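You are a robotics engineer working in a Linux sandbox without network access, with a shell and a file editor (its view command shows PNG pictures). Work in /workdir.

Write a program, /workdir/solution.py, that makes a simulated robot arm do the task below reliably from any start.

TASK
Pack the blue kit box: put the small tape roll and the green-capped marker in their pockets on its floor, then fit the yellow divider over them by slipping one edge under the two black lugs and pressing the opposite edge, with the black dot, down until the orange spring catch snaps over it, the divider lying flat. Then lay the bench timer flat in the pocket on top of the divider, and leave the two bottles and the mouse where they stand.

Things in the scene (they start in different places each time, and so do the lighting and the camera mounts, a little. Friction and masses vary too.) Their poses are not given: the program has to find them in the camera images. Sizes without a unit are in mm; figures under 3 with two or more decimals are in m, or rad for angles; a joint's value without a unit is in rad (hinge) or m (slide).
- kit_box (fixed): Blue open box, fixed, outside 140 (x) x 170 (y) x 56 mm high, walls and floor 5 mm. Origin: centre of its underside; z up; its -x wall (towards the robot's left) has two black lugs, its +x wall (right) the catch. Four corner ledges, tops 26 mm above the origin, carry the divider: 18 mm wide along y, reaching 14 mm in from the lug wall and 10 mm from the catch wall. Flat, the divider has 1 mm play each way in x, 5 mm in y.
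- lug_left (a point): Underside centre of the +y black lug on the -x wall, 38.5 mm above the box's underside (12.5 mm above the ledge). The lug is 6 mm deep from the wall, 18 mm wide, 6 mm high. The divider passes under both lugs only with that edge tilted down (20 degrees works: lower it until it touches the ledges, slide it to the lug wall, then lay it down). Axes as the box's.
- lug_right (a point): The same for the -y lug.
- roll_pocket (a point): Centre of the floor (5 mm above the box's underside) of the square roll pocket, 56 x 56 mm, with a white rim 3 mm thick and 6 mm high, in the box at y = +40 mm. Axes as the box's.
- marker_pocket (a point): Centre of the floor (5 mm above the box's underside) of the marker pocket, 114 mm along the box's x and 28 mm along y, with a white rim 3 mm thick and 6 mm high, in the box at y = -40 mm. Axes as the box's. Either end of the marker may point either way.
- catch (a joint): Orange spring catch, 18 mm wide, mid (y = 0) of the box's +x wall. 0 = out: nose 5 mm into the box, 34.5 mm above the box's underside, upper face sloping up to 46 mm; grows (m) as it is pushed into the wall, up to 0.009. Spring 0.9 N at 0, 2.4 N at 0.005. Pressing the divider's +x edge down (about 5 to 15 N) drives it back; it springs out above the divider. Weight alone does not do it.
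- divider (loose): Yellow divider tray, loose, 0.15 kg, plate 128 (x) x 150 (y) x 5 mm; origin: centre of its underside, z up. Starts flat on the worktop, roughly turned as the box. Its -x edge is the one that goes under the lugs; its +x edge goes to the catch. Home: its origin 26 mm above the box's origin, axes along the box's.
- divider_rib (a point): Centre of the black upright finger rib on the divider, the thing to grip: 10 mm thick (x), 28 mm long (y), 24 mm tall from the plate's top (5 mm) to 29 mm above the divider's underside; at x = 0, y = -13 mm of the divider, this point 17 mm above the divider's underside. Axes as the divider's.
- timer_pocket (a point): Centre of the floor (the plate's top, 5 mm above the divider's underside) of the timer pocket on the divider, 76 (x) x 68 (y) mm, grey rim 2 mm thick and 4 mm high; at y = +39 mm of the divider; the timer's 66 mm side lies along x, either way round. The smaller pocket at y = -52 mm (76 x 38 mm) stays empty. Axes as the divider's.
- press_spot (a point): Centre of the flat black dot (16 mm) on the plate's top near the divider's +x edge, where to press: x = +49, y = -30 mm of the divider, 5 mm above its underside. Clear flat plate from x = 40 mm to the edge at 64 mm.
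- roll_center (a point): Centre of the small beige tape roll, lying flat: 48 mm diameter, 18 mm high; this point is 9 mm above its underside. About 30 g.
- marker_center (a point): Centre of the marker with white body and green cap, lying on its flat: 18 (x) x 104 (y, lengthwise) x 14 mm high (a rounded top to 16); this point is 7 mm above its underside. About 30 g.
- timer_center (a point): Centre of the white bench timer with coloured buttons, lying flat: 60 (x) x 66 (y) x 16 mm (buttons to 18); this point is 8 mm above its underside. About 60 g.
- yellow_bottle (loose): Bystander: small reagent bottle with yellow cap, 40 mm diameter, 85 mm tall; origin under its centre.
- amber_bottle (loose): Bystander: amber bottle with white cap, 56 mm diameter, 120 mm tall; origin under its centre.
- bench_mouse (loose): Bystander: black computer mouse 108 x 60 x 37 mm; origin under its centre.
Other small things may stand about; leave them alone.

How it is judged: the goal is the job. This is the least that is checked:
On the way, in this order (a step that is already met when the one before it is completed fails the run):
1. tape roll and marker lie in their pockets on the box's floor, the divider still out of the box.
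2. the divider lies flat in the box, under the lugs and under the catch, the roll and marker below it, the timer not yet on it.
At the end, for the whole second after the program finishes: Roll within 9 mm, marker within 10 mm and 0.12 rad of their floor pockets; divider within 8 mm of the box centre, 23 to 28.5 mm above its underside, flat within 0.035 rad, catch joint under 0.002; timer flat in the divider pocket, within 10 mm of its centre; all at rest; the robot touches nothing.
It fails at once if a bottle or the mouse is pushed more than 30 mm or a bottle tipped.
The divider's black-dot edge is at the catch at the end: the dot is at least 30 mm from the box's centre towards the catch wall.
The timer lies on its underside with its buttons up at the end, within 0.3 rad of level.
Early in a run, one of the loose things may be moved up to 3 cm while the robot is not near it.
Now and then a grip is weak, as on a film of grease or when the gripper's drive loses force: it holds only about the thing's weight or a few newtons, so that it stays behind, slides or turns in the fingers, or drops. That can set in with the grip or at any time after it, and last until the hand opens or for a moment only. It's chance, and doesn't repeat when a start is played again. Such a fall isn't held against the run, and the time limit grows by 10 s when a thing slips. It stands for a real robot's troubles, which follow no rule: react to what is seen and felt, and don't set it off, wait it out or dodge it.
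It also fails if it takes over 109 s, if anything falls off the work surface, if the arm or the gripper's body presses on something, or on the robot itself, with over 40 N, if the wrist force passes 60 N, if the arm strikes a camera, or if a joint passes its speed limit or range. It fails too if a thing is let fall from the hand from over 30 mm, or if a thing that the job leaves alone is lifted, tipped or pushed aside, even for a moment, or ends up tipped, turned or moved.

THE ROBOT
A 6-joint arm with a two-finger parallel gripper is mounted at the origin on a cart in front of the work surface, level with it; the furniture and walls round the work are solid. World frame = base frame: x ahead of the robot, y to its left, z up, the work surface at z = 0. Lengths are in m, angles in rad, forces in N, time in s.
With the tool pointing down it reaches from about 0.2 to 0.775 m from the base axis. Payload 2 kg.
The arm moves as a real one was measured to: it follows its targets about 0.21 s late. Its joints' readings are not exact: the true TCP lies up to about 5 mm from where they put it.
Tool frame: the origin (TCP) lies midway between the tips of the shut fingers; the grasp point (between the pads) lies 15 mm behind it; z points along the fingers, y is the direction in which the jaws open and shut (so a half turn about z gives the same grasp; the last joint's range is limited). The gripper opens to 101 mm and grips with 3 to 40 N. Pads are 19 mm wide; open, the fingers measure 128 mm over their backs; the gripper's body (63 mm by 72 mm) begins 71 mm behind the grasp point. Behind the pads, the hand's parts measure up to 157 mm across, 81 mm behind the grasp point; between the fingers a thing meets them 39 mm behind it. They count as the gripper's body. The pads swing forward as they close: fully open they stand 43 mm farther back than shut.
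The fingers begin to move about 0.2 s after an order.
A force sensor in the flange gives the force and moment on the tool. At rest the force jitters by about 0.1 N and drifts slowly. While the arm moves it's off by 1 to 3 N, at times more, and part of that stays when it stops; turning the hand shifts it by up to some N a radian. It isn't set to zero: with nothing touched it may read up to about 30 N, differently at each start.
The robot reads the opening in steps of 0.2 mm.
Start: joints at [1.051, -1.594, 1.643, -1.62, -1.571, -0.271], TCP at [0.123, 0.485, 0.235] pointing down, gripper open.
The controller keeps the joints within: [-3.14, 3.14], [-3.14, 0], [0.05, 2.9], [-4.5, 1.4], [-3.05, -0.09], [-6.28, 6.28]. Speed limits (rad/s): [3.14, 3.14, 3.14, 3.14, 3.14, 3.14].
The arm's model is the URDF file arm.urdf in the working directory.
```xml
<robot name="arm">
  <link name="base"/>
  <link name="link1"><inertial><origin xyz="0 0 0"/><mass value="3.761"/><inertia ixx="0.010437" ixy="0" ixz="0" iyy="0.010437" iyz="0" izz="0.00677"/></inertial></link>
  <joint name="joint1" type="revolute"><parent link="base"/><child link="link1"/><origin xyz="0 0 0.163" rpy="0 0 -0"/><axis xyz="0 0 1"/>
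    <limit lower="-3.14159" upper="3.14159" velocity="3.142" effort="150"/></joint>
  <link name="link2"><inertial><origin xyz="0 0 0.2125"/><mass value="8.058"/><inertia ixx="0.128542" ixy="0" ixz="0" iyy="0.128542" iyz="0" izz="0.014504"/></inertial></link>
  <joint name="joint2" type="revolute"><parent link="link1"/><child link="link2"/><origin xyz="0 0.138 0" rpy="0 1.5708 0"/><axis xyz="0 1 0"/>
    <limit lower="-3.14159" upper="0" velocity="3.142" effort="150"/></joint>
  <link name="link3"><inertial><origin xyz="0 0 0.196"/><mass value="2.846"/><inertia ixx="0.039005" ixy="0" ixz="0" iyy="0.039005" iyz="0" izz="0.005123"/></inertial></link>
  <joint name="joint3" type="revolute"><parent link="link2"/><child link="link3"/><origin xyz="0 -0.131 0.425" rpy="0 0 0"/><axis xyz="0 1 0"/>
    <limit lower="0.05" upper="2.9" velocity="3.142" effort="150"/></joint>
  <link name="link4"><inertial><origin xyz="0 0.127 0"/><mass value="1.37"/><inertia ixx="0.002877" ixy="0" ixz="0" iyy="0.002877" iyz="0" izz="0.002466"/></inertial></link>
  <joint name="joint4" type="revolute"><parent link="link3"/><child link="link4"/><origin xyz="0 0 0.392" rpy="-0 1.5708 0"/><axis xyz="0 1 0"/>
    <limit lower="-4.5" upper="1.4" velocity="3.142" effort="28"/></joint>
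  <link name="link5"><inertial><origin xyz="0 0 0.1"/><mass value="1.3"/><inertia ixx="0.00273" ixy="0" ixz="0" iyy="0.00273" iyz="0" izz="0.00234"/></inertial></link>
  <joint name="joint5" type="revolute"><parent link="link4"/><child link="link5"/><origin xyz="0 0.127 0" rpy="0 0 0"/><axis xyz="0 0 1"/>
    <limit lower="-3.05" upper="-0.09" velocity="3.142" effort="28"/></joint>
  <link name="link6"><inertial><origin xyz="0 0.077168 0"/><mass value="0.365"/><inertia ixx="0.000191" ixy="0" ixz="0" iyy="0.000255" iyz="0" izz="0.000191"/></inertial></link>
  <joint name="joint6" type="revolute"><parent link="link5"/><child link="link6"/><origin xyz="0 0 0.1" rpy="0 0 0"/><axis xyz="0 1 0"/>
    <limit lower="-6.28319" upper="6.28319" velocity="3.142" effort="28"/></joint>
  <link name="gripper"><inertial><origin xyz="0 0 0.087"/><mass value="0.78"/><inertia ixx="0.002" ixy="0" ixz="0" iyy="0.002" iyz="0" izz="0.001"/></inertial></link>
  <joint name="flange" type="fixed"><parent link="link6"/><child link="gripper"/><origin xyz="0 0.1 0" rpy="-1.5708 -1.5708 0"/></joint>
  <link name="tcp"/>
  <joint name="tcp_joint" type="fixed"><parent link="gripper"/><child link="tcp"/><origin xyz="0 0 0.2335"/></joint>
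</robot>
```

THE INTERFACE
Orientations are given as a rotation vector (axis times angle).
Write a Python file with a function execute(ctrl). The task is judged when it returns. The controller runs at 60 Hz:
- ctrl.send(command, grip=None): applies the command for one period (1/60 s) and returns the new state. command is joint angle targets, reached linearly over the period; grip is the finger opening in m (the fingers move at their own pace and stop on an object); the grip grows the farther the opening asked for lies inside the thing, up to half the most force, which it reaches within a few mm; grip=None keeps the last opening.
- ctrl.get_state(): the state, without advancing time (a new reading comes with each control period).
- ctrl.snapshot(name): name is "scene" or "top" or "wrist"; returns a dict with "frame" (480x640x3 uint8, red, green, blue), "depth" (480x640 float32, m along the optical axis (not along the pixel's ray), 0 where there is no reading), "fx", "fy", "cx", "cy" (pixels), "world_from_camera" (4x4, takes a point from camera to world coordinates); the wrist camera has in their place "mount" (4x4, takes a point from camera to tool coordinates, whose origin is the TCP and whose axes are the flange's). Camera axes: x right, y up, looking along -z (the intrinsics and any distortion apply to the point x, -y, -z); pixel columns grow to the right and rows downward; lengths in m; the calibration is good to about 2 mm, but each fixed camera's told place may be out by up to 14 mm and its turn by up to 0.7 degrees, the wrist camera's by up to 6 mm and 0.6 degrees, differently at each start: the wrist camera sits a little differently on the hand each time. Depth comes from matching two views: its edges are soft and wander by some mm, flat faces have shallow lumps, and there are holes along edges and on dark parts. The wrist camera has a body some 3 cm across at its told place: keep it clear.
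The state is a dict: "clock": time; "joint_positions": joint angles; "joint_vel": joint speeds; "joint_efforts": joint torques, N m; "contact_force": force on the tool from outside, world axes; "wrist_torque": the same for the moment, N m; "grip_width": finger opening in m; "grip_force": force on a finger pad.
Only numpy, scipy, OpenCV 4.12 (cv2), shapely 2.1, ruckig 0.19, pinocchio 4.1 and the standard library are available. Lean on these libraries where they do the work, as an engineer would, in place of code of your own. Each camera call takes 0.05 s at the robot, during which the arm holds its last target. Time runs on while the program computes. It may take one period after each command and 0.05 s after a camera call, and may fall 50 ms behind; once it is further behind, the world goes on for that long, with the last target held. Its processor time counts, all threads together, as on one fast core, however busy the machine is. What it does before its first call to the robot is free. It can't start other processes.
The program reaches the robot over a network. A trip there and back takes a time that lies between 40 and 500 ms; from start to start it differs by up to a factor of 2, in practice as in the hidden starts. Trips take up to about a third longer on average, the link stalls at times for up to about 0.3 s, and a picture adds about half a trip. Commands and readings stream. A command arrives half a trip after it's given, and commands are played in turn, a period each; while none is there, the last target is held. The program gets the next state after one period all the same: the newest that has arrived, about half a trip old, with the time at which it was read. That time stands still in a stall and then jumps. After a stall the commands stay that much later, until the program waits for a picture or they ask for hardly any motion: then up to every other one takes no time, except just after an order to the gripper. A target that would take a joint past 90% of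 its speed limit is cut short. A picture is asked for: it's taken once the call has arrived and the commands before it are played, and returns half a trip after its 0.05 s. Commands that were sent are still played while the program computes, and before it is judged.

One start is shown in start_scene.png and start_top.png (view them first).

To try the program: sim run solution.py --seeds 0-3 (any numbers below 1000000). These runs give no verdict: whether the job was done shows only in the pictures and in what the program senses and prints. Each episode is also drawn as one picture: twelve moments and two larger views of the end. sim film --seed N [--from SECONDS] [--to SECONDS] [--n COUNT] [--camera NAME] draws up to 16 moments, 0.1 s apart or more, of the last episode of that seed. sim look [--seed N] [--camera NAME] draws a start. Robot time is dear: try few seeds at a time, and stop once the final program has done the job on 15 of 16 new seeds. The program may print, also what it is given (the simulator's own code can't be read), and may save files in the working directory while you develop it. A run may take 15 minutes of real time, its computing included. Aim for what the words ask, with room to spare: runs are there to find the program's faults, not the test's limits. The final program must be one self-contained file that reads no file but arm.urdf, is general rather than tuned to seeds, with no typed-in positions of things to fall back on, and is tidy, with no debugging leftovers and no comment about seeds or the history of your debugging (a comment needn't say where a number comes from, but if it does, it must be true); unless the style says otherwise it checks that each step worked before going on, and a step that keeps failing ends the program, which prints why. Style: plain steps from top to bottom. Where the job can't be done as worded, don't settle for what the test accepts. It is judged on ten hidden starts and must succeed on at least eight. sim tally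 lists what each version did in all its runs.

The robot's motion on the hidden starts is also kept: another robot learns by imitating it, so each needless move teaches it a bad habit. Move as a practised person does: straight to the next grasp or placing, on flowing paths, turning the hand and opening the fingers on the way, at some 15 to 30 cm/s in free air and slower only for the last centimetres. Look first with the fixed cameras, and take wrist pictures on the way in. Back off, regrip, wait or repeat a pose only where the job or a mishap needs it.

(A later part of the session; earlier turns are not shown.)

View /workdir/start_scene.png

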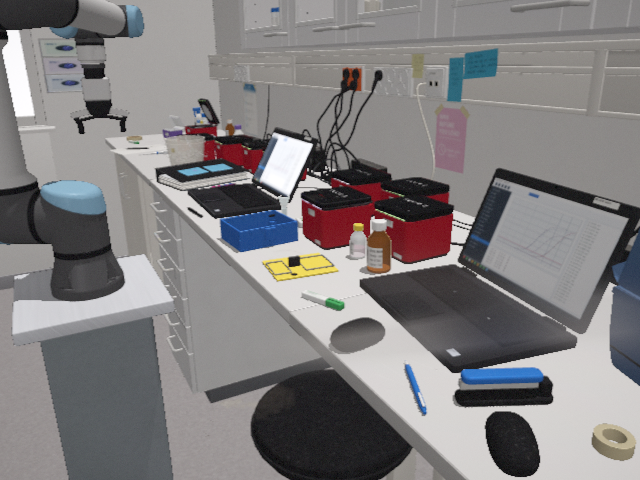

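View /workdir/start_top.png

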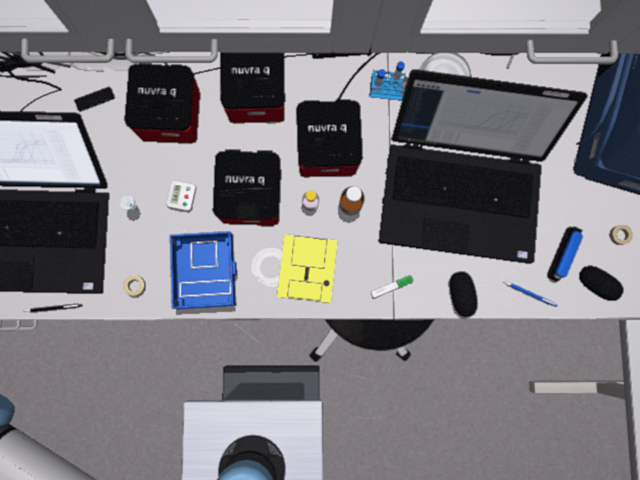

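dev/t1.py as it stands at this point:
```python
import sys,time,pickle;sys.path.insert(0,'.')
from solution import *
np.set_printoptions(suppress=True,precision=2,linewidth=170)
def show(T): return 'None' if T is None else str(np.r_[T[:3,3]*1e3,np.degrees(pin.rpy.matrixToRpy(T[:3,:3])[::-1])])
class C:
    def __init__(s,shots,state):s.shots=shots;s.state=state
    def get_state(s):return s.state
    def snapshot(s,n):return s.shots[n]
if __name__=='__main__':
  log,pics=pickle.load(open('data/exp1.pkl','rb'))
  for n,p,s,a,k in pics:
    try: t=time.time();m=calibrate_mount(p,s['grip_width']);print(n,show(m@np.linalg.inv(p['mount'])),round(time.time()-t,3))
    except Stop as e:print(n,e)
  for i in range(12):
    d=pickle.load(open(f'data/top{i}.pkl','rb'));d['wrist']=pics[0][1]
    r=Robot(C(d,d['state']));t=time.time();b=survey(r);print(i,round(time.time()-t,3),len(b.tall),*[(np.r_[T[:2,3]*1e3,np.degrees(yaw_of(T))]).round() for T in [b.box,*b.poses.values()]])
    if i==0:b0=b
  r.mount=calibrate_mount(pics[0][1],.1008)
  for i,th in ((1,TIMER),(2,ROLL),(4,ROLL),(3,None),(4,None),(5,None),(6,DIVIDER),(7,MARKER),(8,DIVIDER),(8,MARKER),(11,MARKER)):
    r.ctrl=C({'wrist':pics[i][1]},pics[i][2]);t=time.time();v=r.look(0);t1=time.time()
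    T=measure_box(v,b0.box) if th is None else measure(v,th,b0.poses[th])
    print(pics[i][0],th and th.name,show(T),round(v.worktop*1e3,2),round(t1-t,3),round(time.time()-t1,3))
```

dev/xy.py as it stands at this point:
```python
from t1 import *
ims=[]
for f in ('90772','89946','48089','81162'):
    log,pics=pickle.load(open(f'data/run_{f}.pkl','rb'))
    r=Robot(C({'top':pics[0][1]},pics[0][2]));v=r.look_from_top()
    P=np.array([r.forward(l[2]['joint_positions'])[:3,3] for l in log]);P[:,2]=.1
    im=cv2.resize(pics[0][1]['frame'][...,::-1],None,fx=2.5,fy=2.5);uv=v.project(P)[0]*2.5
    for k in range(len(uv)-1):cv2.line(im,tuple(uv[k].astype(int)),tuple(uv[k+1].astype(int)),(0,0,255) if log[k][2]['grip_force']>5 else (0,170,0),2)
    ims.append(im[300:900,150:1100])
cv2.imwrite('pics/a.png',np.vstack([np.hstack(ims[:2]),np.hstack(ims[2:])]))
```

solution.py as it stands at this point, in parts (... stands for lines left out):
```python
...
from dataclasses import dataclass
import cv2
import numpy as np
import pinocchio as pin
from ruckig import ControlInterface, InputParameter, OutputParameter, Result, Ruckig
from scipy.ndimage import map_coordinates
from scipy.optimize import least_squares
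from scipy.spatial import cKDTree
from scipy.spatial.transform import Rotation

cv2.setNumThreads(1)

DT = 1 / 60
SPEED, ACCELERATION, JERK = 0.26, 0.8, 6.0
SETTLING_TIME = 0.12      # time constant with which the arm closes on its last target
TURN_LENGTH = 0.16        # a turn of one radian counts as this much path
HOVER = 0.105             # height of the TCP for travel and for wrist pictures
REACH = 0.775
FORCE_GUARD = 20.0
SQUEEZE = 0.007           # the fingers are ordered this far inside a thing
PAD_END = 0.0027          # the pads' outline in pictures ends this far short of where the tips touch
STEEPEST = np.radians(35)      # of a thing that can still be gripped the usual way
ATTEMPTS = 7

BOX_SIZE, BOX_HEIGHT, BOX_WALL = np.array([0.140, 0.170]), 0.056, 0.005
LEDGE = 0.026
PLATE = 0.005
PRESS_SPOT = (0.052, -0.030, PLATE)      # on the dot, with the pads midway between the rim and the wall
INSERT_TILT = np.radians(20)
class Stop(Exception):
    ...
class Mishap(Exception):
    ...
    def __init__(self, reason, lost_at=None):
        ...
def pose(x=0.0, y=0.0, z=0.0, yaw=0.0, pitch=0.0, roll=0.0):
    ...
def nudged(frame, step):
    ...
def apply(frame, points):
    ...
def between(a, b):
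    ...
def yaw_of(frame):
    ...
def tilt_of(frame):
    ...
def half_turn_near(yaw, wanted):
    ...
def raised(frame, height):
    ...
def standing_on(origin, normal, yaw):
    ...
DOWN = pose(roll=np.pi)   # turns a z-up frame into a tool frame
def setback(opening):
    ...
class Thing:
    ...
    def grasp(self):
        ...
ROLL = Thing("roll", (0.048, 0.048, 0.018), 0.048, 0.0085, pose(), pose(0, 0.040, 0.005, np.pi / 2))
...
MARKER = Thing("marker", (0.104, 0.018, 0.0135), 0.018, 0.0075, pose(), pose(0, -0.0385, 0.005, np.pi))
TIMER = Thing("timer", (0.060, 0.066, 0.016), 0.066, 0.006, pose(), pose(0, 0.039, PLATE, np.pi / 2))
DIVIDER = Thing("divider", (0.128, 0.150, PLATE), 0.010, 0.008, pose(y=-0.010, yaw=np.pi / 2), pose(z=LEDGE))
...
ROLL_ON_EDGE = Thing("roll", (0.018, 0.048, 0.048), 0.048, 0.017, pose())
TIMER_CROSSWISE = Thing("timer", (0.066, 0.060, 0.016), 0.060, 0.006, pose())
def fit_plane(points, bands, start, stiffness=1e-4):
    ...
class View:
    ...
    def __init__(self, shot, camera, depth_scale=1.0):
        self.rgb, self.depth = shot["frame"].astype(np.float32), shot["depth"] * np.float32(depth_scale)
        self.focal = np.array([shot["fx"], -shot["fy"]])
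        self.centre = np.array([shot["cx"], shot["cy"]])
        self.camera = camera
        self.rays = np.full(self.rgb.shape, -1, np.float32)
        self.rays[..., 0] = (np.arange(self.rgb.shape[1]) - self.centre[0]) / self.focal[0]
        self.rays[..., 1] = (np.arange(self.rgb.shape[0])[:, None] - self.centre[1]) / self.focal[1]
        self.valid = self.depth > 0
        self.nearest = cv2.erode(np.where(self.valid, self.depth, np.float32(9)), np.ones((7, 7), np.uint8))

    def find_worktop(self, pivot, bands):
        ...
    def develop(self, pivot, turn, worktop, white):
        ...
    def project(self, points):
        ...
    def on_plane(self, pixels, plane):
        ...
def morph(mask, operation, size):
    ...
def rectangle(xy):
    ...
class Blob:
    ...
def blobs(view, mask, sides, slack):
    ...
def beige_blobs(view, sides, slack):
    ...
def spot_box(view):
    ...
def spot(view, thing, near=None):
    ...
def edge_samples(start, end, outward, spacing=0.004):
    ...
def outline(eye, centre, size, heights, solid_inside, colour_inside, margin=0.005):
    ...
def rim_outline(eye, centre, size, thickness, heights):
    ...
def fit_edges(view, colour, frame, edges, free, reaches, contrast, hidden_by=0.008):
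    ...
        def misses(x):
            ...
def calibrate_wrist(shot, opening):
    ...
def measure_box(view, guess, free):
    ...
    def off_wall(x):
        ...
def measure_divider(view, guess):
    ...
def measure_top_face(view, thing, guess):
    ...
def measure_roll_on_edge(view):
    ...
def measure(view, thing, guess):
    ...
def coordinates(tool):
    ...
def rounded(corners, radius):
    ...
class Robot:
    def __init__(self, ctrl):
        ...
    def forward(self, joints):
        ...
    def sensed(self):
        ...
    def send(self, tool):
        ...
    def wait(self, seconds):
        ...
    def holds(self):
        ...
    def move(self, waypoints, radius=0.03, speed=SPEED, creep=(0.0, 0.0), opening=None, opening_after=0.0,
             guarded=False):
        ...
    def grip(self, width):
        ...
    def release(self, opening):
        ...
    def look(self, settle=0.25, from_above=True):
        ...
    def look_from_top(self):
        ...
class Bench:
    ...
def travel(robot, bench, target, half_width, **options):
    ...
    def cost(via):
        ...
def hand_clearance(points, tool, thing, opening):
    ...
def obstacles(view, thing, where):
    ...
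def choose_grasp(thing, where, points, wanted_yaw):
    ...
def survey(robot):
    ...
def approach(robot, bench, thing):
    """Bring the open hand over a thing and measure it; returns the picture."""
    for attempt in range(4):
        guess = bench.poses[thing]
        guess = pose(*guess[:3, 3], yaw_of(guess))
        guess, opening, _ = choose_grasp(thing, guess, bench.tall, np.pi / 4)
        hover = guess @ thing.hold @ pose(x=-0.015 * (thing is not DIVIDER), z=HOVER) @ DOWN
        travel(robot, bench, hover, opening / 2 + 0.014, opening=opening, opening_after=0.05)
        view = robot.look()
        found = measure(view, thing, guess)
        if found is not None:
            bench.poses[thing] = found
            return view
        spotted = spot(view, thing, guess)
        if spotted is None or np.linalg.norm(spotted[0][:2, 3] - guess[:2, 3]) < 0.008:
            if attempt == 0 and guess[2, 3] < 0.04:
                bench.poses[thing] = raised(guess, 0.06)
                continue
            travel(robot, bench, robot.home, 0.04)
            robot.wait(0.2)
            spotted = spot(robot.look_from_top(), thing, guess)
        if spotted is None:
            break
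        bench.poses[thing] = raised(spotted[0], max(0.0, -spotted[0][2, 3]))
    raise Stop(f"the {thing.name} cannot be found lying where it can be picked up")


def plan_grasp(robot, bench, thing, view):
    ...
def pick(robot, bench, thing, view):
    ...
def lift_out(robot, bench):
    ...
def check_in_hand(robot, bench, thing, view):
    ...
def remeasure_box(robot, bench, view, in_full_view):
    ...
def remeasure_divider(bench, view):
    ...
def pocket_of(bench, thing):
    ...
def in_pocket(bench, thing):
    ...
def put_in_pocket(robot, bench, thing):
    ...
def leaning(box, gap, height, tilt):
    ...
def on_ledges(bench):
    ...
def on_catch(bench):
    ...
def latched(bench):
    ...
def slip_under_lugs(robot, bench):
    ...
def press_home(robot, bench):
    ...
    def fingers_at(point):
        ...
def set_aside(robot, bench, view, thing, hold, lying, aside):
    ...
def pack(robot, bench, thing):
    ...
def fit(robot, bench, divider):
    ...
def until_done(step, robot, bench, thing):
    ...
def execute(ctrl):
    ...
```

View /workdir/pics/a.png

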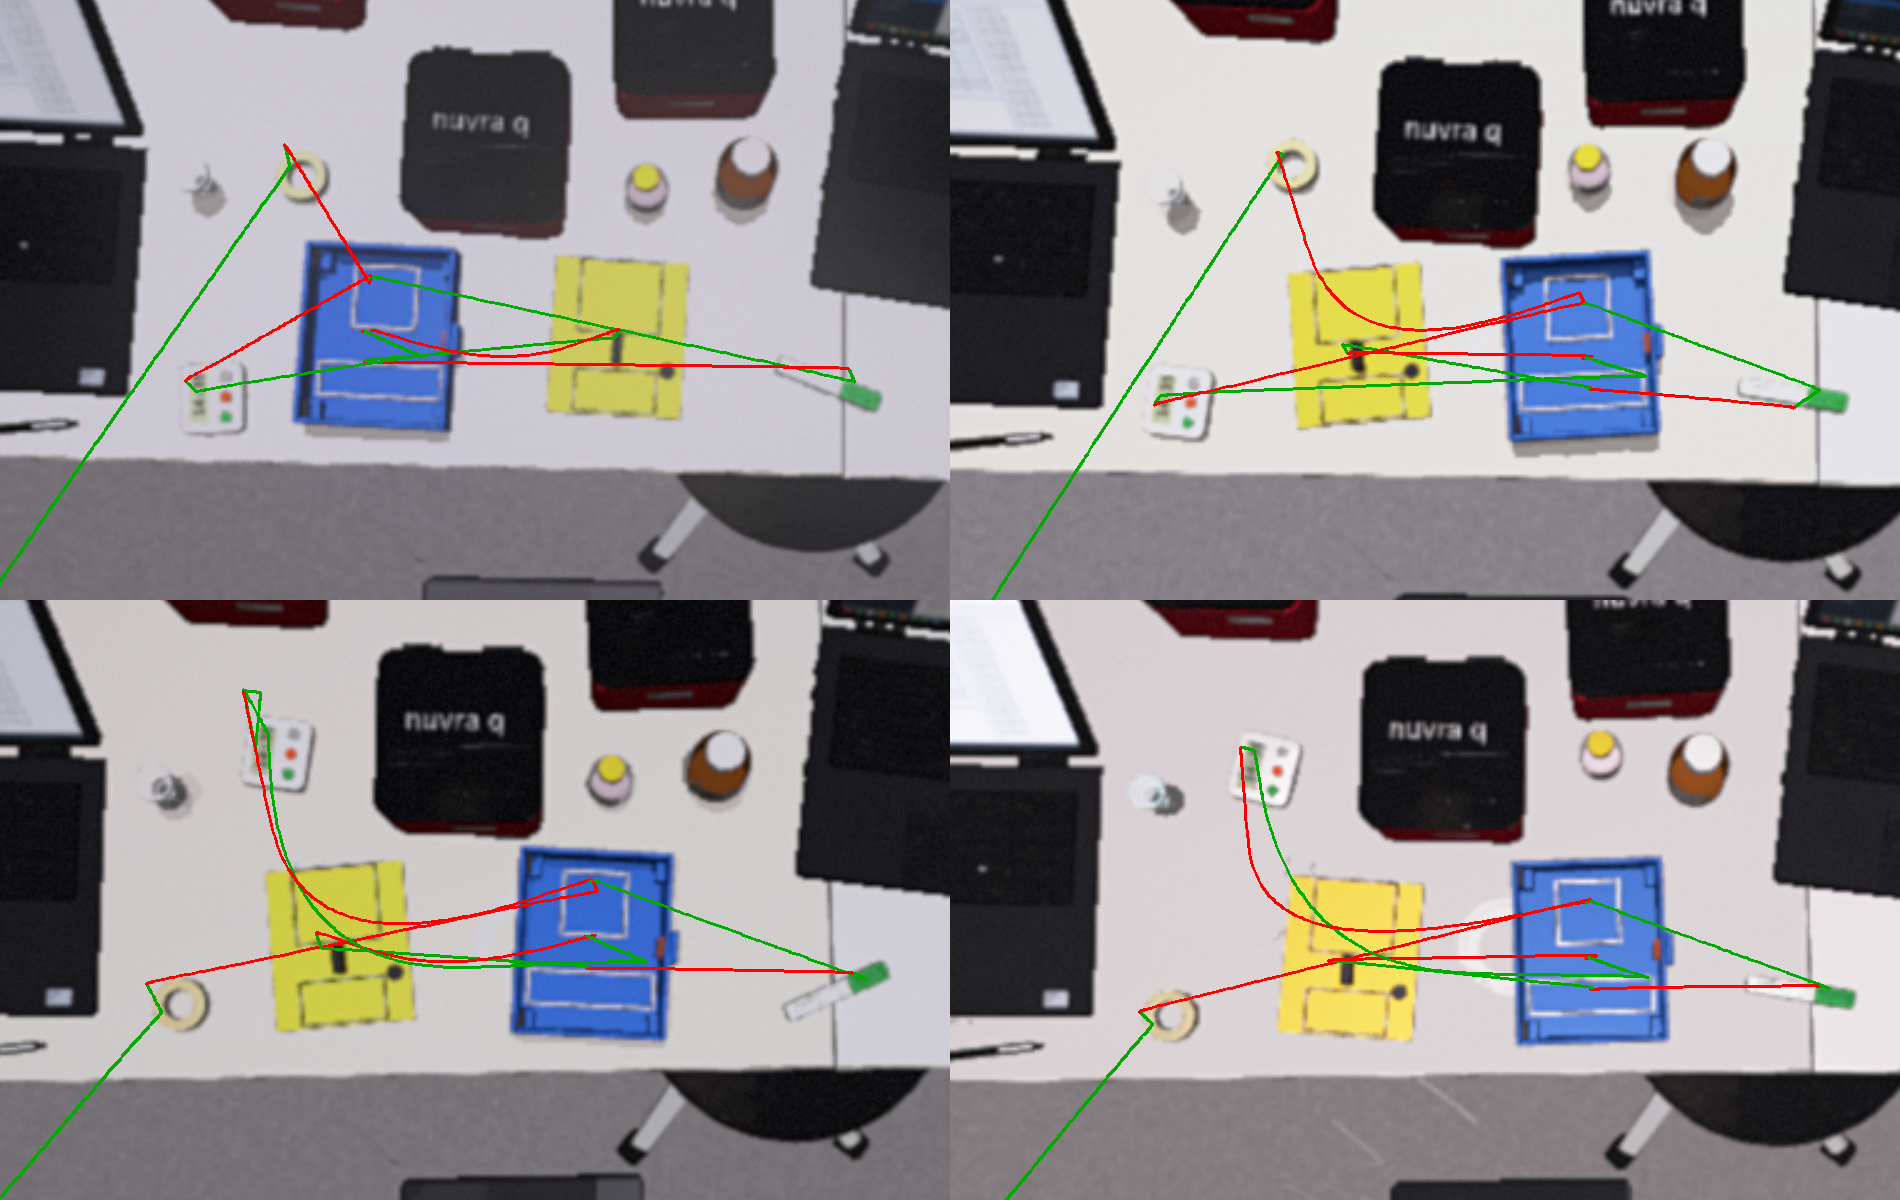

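```bash
cd /workdir; python3 - <<'E'
exec(open('dev/ed.py').read())
rep("from scipy.spatial.transform import Rotation\n","")
rep('''        self.camera = camera
        self.rays''','''        self.camera = camera
        self.tool = self.opening = None      # of the hand, in a wrist picture
        self.rays''')
rep("STEEPEST = np.radians(35)      # of a thing that can still be gripped the usual way","STEEPEST = np.radians(35)      # tilt of a thing that can still be gripped the usual way")
rep('''    """Bring the open hand over a thing and measure it; returns the picture."""''','''    """Bring the open hand over a thing and measure it; returns the picture.

    If the thing is not where expected, look again from over where it shows, from higher up, or with the top camera.
    """''')
save()
E
python3 -m pyflakes solution.py; sim run solution.py --seeds 100-105
```

```text
seed 100: ran (42.28 s, 0.17 s of it while the program computed)
  peaks (forces smoothed over 0.04 s; joint_speed as a share of its limit): {'wrist_N': 9.88, 'joint_speed': 0.57}
  printed:
      8.3 s: the roll is in its place
     18.0 s: the marker is in its place
     31.0 s: the divider is in its place
     40.0 s: the timer is in its place
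    The kit box is packed.
seed 101: ran (43.98 s, 0.22 s of it while the program computed)
  peaks (forces smoothed over 0.04 s; joint_speed as a share of its limit): {'wrist_N': 8.86, 'joint_speed': 0.57}
  printed:
     10.2 s: the roll is in its place
     18.5 s: the marker is in its place
     32.1 s: the divider is in its place
     41.7 s: the timer is in its place
    The kit box is packed.
seed 102: ran (42.25 s, 0.06 s of it while the program computed)
  peaks (forces smoothed over 0.04 s; joint_speed as a share of its limit): {'wrist_N': 9.93, 'joint_speed': 0.58}
  printed:
      9.0 s: the roll is in its place
     18.7 s: the marker is in its place
     32.0 s: the divider is in its place
     40.0 s: the timer is in its place
    The kit box is packed.
seed 103: ran (43.24 s, 0.16 s of it while the program computed)
  peaks (forces smoothed over 0.04 s; joint_speed as a share of its limit): {'wrist_N': 8.7, 'joint_speed': 0.56}
  printed:
      9.3 s: the roll is in its place
     17.3 s: the marker is in its place
     31.1 s: the divider is in its place
     41.0 s: the timer is in its place
    The kit box is packed.
seed 104: ran (55.53 s, 0.07 s of it while the program computed)
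  peaks (forces smoothed over 0.04 s; joint_speed as a share of its limit): {'wrist_N': 9.95, 'joint_speed': 0.57}
  printed:
      5.8 s: roll: it slipped out of the fingers
     12.7 s: the roll is in its place
     22.7 s: the marker is in its place
     36.2 s: the divider is in its place
     44.7 s: timer: it lay awkwardly and was set down in the open
     53.3 s: the timer is in its place
    The kit box is packed.
seed 105: ran (41.68 s, 0.11 s of it while the program computed)
  peaks (forces smoothed over 0.04 s; joint_speed as a share of its limit): {'wrist_N': 9.49, 'joint_speed': 0.57}
  printed:
      8.8 s: the roll is in its place
     18.5 s: the marker is in its place
     31.9 s: the divider is in its place
     39.5 s: the timer is in its place
    The kit box is packed.
seed 100 drawn, picture: /workdir/pics/film_41_100.png
seed 101 drawn, picture: /workdir/pics/film_41_101.png
seed 102 drawn, picture: /workdir/pics/film_41_102.png
seed 103 drawn, picture: /workdir/pics/film_41_103.png
seed 104 drawn, picture: /workdir/pics/film_41_104.png
seed 105 drawn, picture: /workdir/pics/film_41_105.png
6 run
```

```bash
cd /workdir; sim film --seed 104 --from 36 --to 50 --n 12 --camera wrist; cat > dev/ends.py <<'E'
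import sys,glob,cv2,numpy as np
ims=[]
for s in sys.argv[1:]:
    f=sorted(glob.glob(f'pics/film_*_{s}.png'),key=lambda f:int(f.split('_')[1]))[-1];im=cv2.imread(f)[675:].copy();cv2.putText(im,s,(10,50),0,1,(0,0,255),2);ims.append(cv2.resize(im,None,fx=.8,fy=.8))
ims+=[ims[0]*0]*(len(ims)%2)
cv2.imwrite('pics/a.png',np.vstack([np.hstack(ims[k:k+2]) for k in range(0,len(ims),2)]))
E
python3 dev/ends.py 100 101 102 103 104 105; ls -t pics | head -3
```

View /workdir/pics/a.png

```text
picture: /workdir/pics/part_1_104.png
a.png
part_1_104.png
film_41_105.png
```

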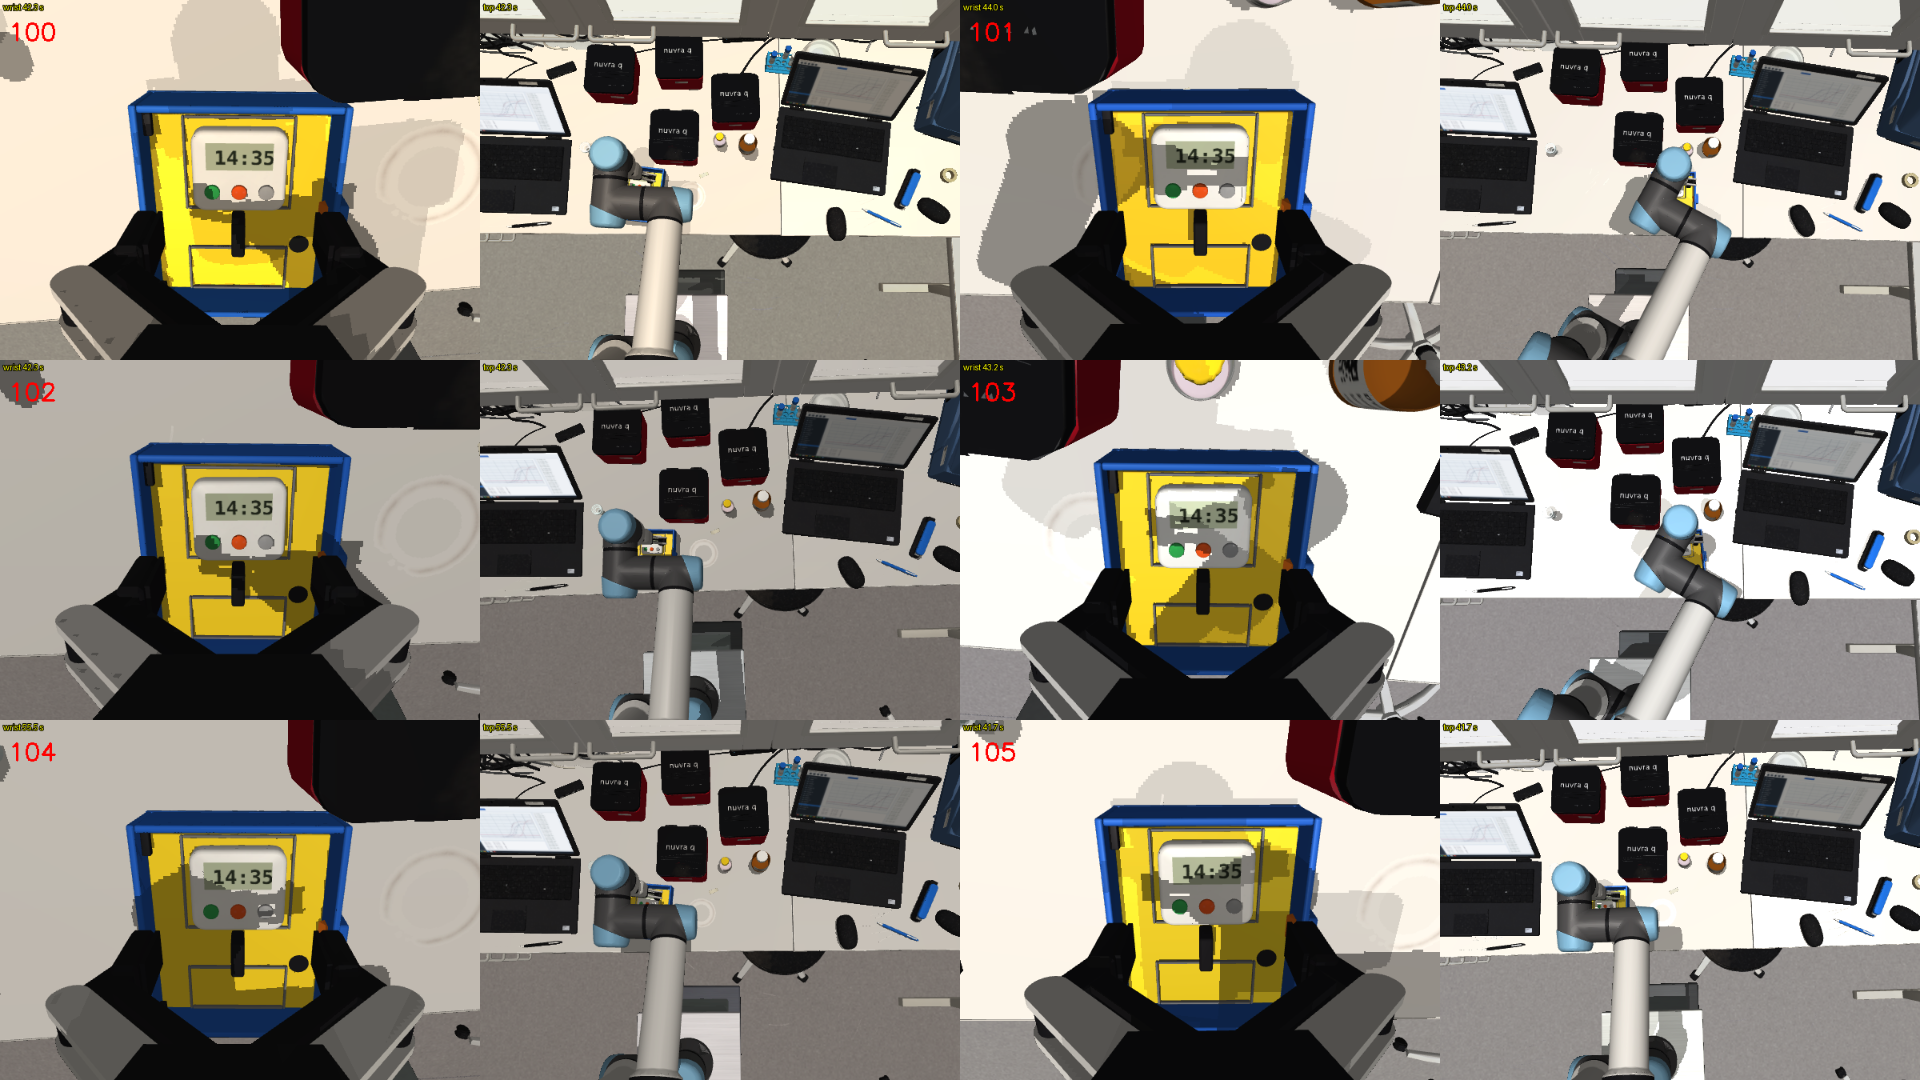

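View /workdir/pics/part_1_104.png

```bash
cd /workdir; cat > dev/t12.py <<'E'
from t1 import *
import glob
for f in sorted(glob.glob('data/run_*.pkl')):
    log,pics=pickle.load(open(f,'rb'))
    r=Robot(C({'top':pics[0][1],'wrist':pics[1][1]},pics[0][2]));b=survey(r);o=[]
    for i,p in enumerate(pics[2:]):
        if p[0]!='wrist' or p[2]['grip_force']>0:continue
        r.ctrl=C({'wrist':p[1]},p[2]);r.joints=log[p[4]-1][0];r.tool=r.forward(r.joints);r.picture_times=[.25]*3
        if not .1<r.tool[2,3]<.11:continue
        v=r.look(0)
        for th in(ROLL,MARKER,DIVIDER,TIMER):
            if abs(v.opening-th.width-.02)<.001 and np.linalg.norm(b.starts[th][:2,3]-r.tool[:2,3])<.04:
                b.poses[th]=measure(v,th,b.starts[th])
                if b.poses[th] is not None:g=plan_grasp(r,b,th,v);o.append((th.name,round(g[1]*1e3),round(min(g[2],1)*1e3)))
    print(f,o)
E
python3 dev/t12.py
```

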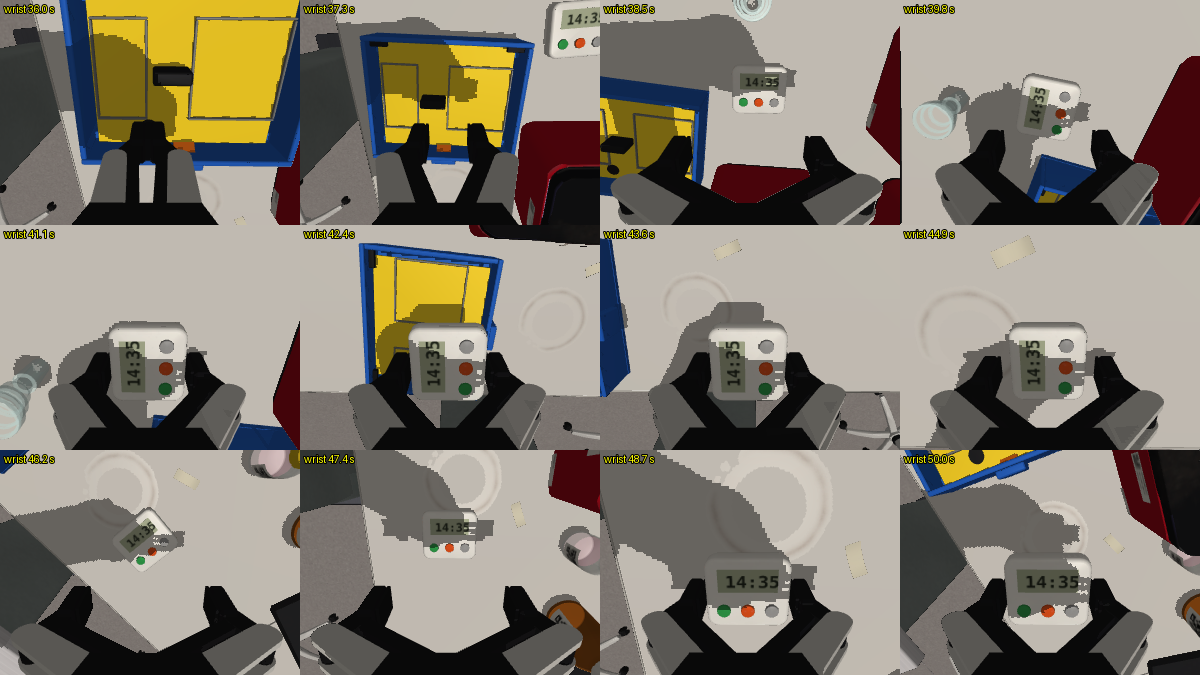

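```text
data/run_134551.pkl [('roll', 68, 26)]
data/run_201346.pkl [('roll', 68, 27), ('marker', 38, 38), ('divider', 30, 67), ('divider', 30, 67), ('timer', 86, 38)]
data/run_26141.pkl [('roll', 68, 28), ('marker', 38, 37), ('divider', 30, 67), ('timer', 86, 40), ('timer', 86, 43), ('timer', 86, 47), ('timer', 86, 49)]
data/run_3182.pkl [('roll', 68, 19), ('roll', 68, 21), ('roll', 68, 21), ('roll', 68, 21)]
data/run_40157.pkl [('roll', 68, 27), ('roll', 68, 29), ('roll', 68, 28), ('marker', 38, 29), ('divider', 30, 85), ('timer', 86, 54)]
data/run_42148.pkl [('roll', 68, 33), ('marker', 38, 51), ('divider', 30, 82), ('timer', 86, 49)]
data/run_48089.pkl [('roll', 68, 38), ('marker', 38, 41), ('divider', 30, 63), ('timer', 76, 9), ('timer', 76, 10)]
data/run_57255.pkl [('roll', 68, 27), ('marker', 38, 43), ('marker', 38, 43), ('divider', 30, 82), ('divider', 30, 82), ('timer', 86, 41)]
data/run_6642.pkl [('roll', 68, 26), ('marker', 38, 37), ('marker', 38, 37), ('divider', 30, 60), ('timer', 86, 53)]
data/run_69044.pkl [('roll', 68, 37), ('roll', 68, 64), ('marker', 38, 37), ('divider', 30, 84), ('timer', 86, 25)]
data/run_81162.pkl [('roll', 68, 42), ('marker', 38, 49), ('divider', 30, 90), ('timer', 86, 40)]
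data/run_89028.pkl [('roll', 68, 26), ('marker', 38, 47), ('divider', 30, 75), ('timer', 86, 13)]
data/run_89946.pkl [('roll', 68, 28), ('marker', 38, 146), ('divider', 30, 69), ('timer', 86, 56)]
data/run_90772.pkl [('roll', 68, 24), ('marker', 38, 36), ('divider', 30, 62), ('timer', 86, 53)]
```

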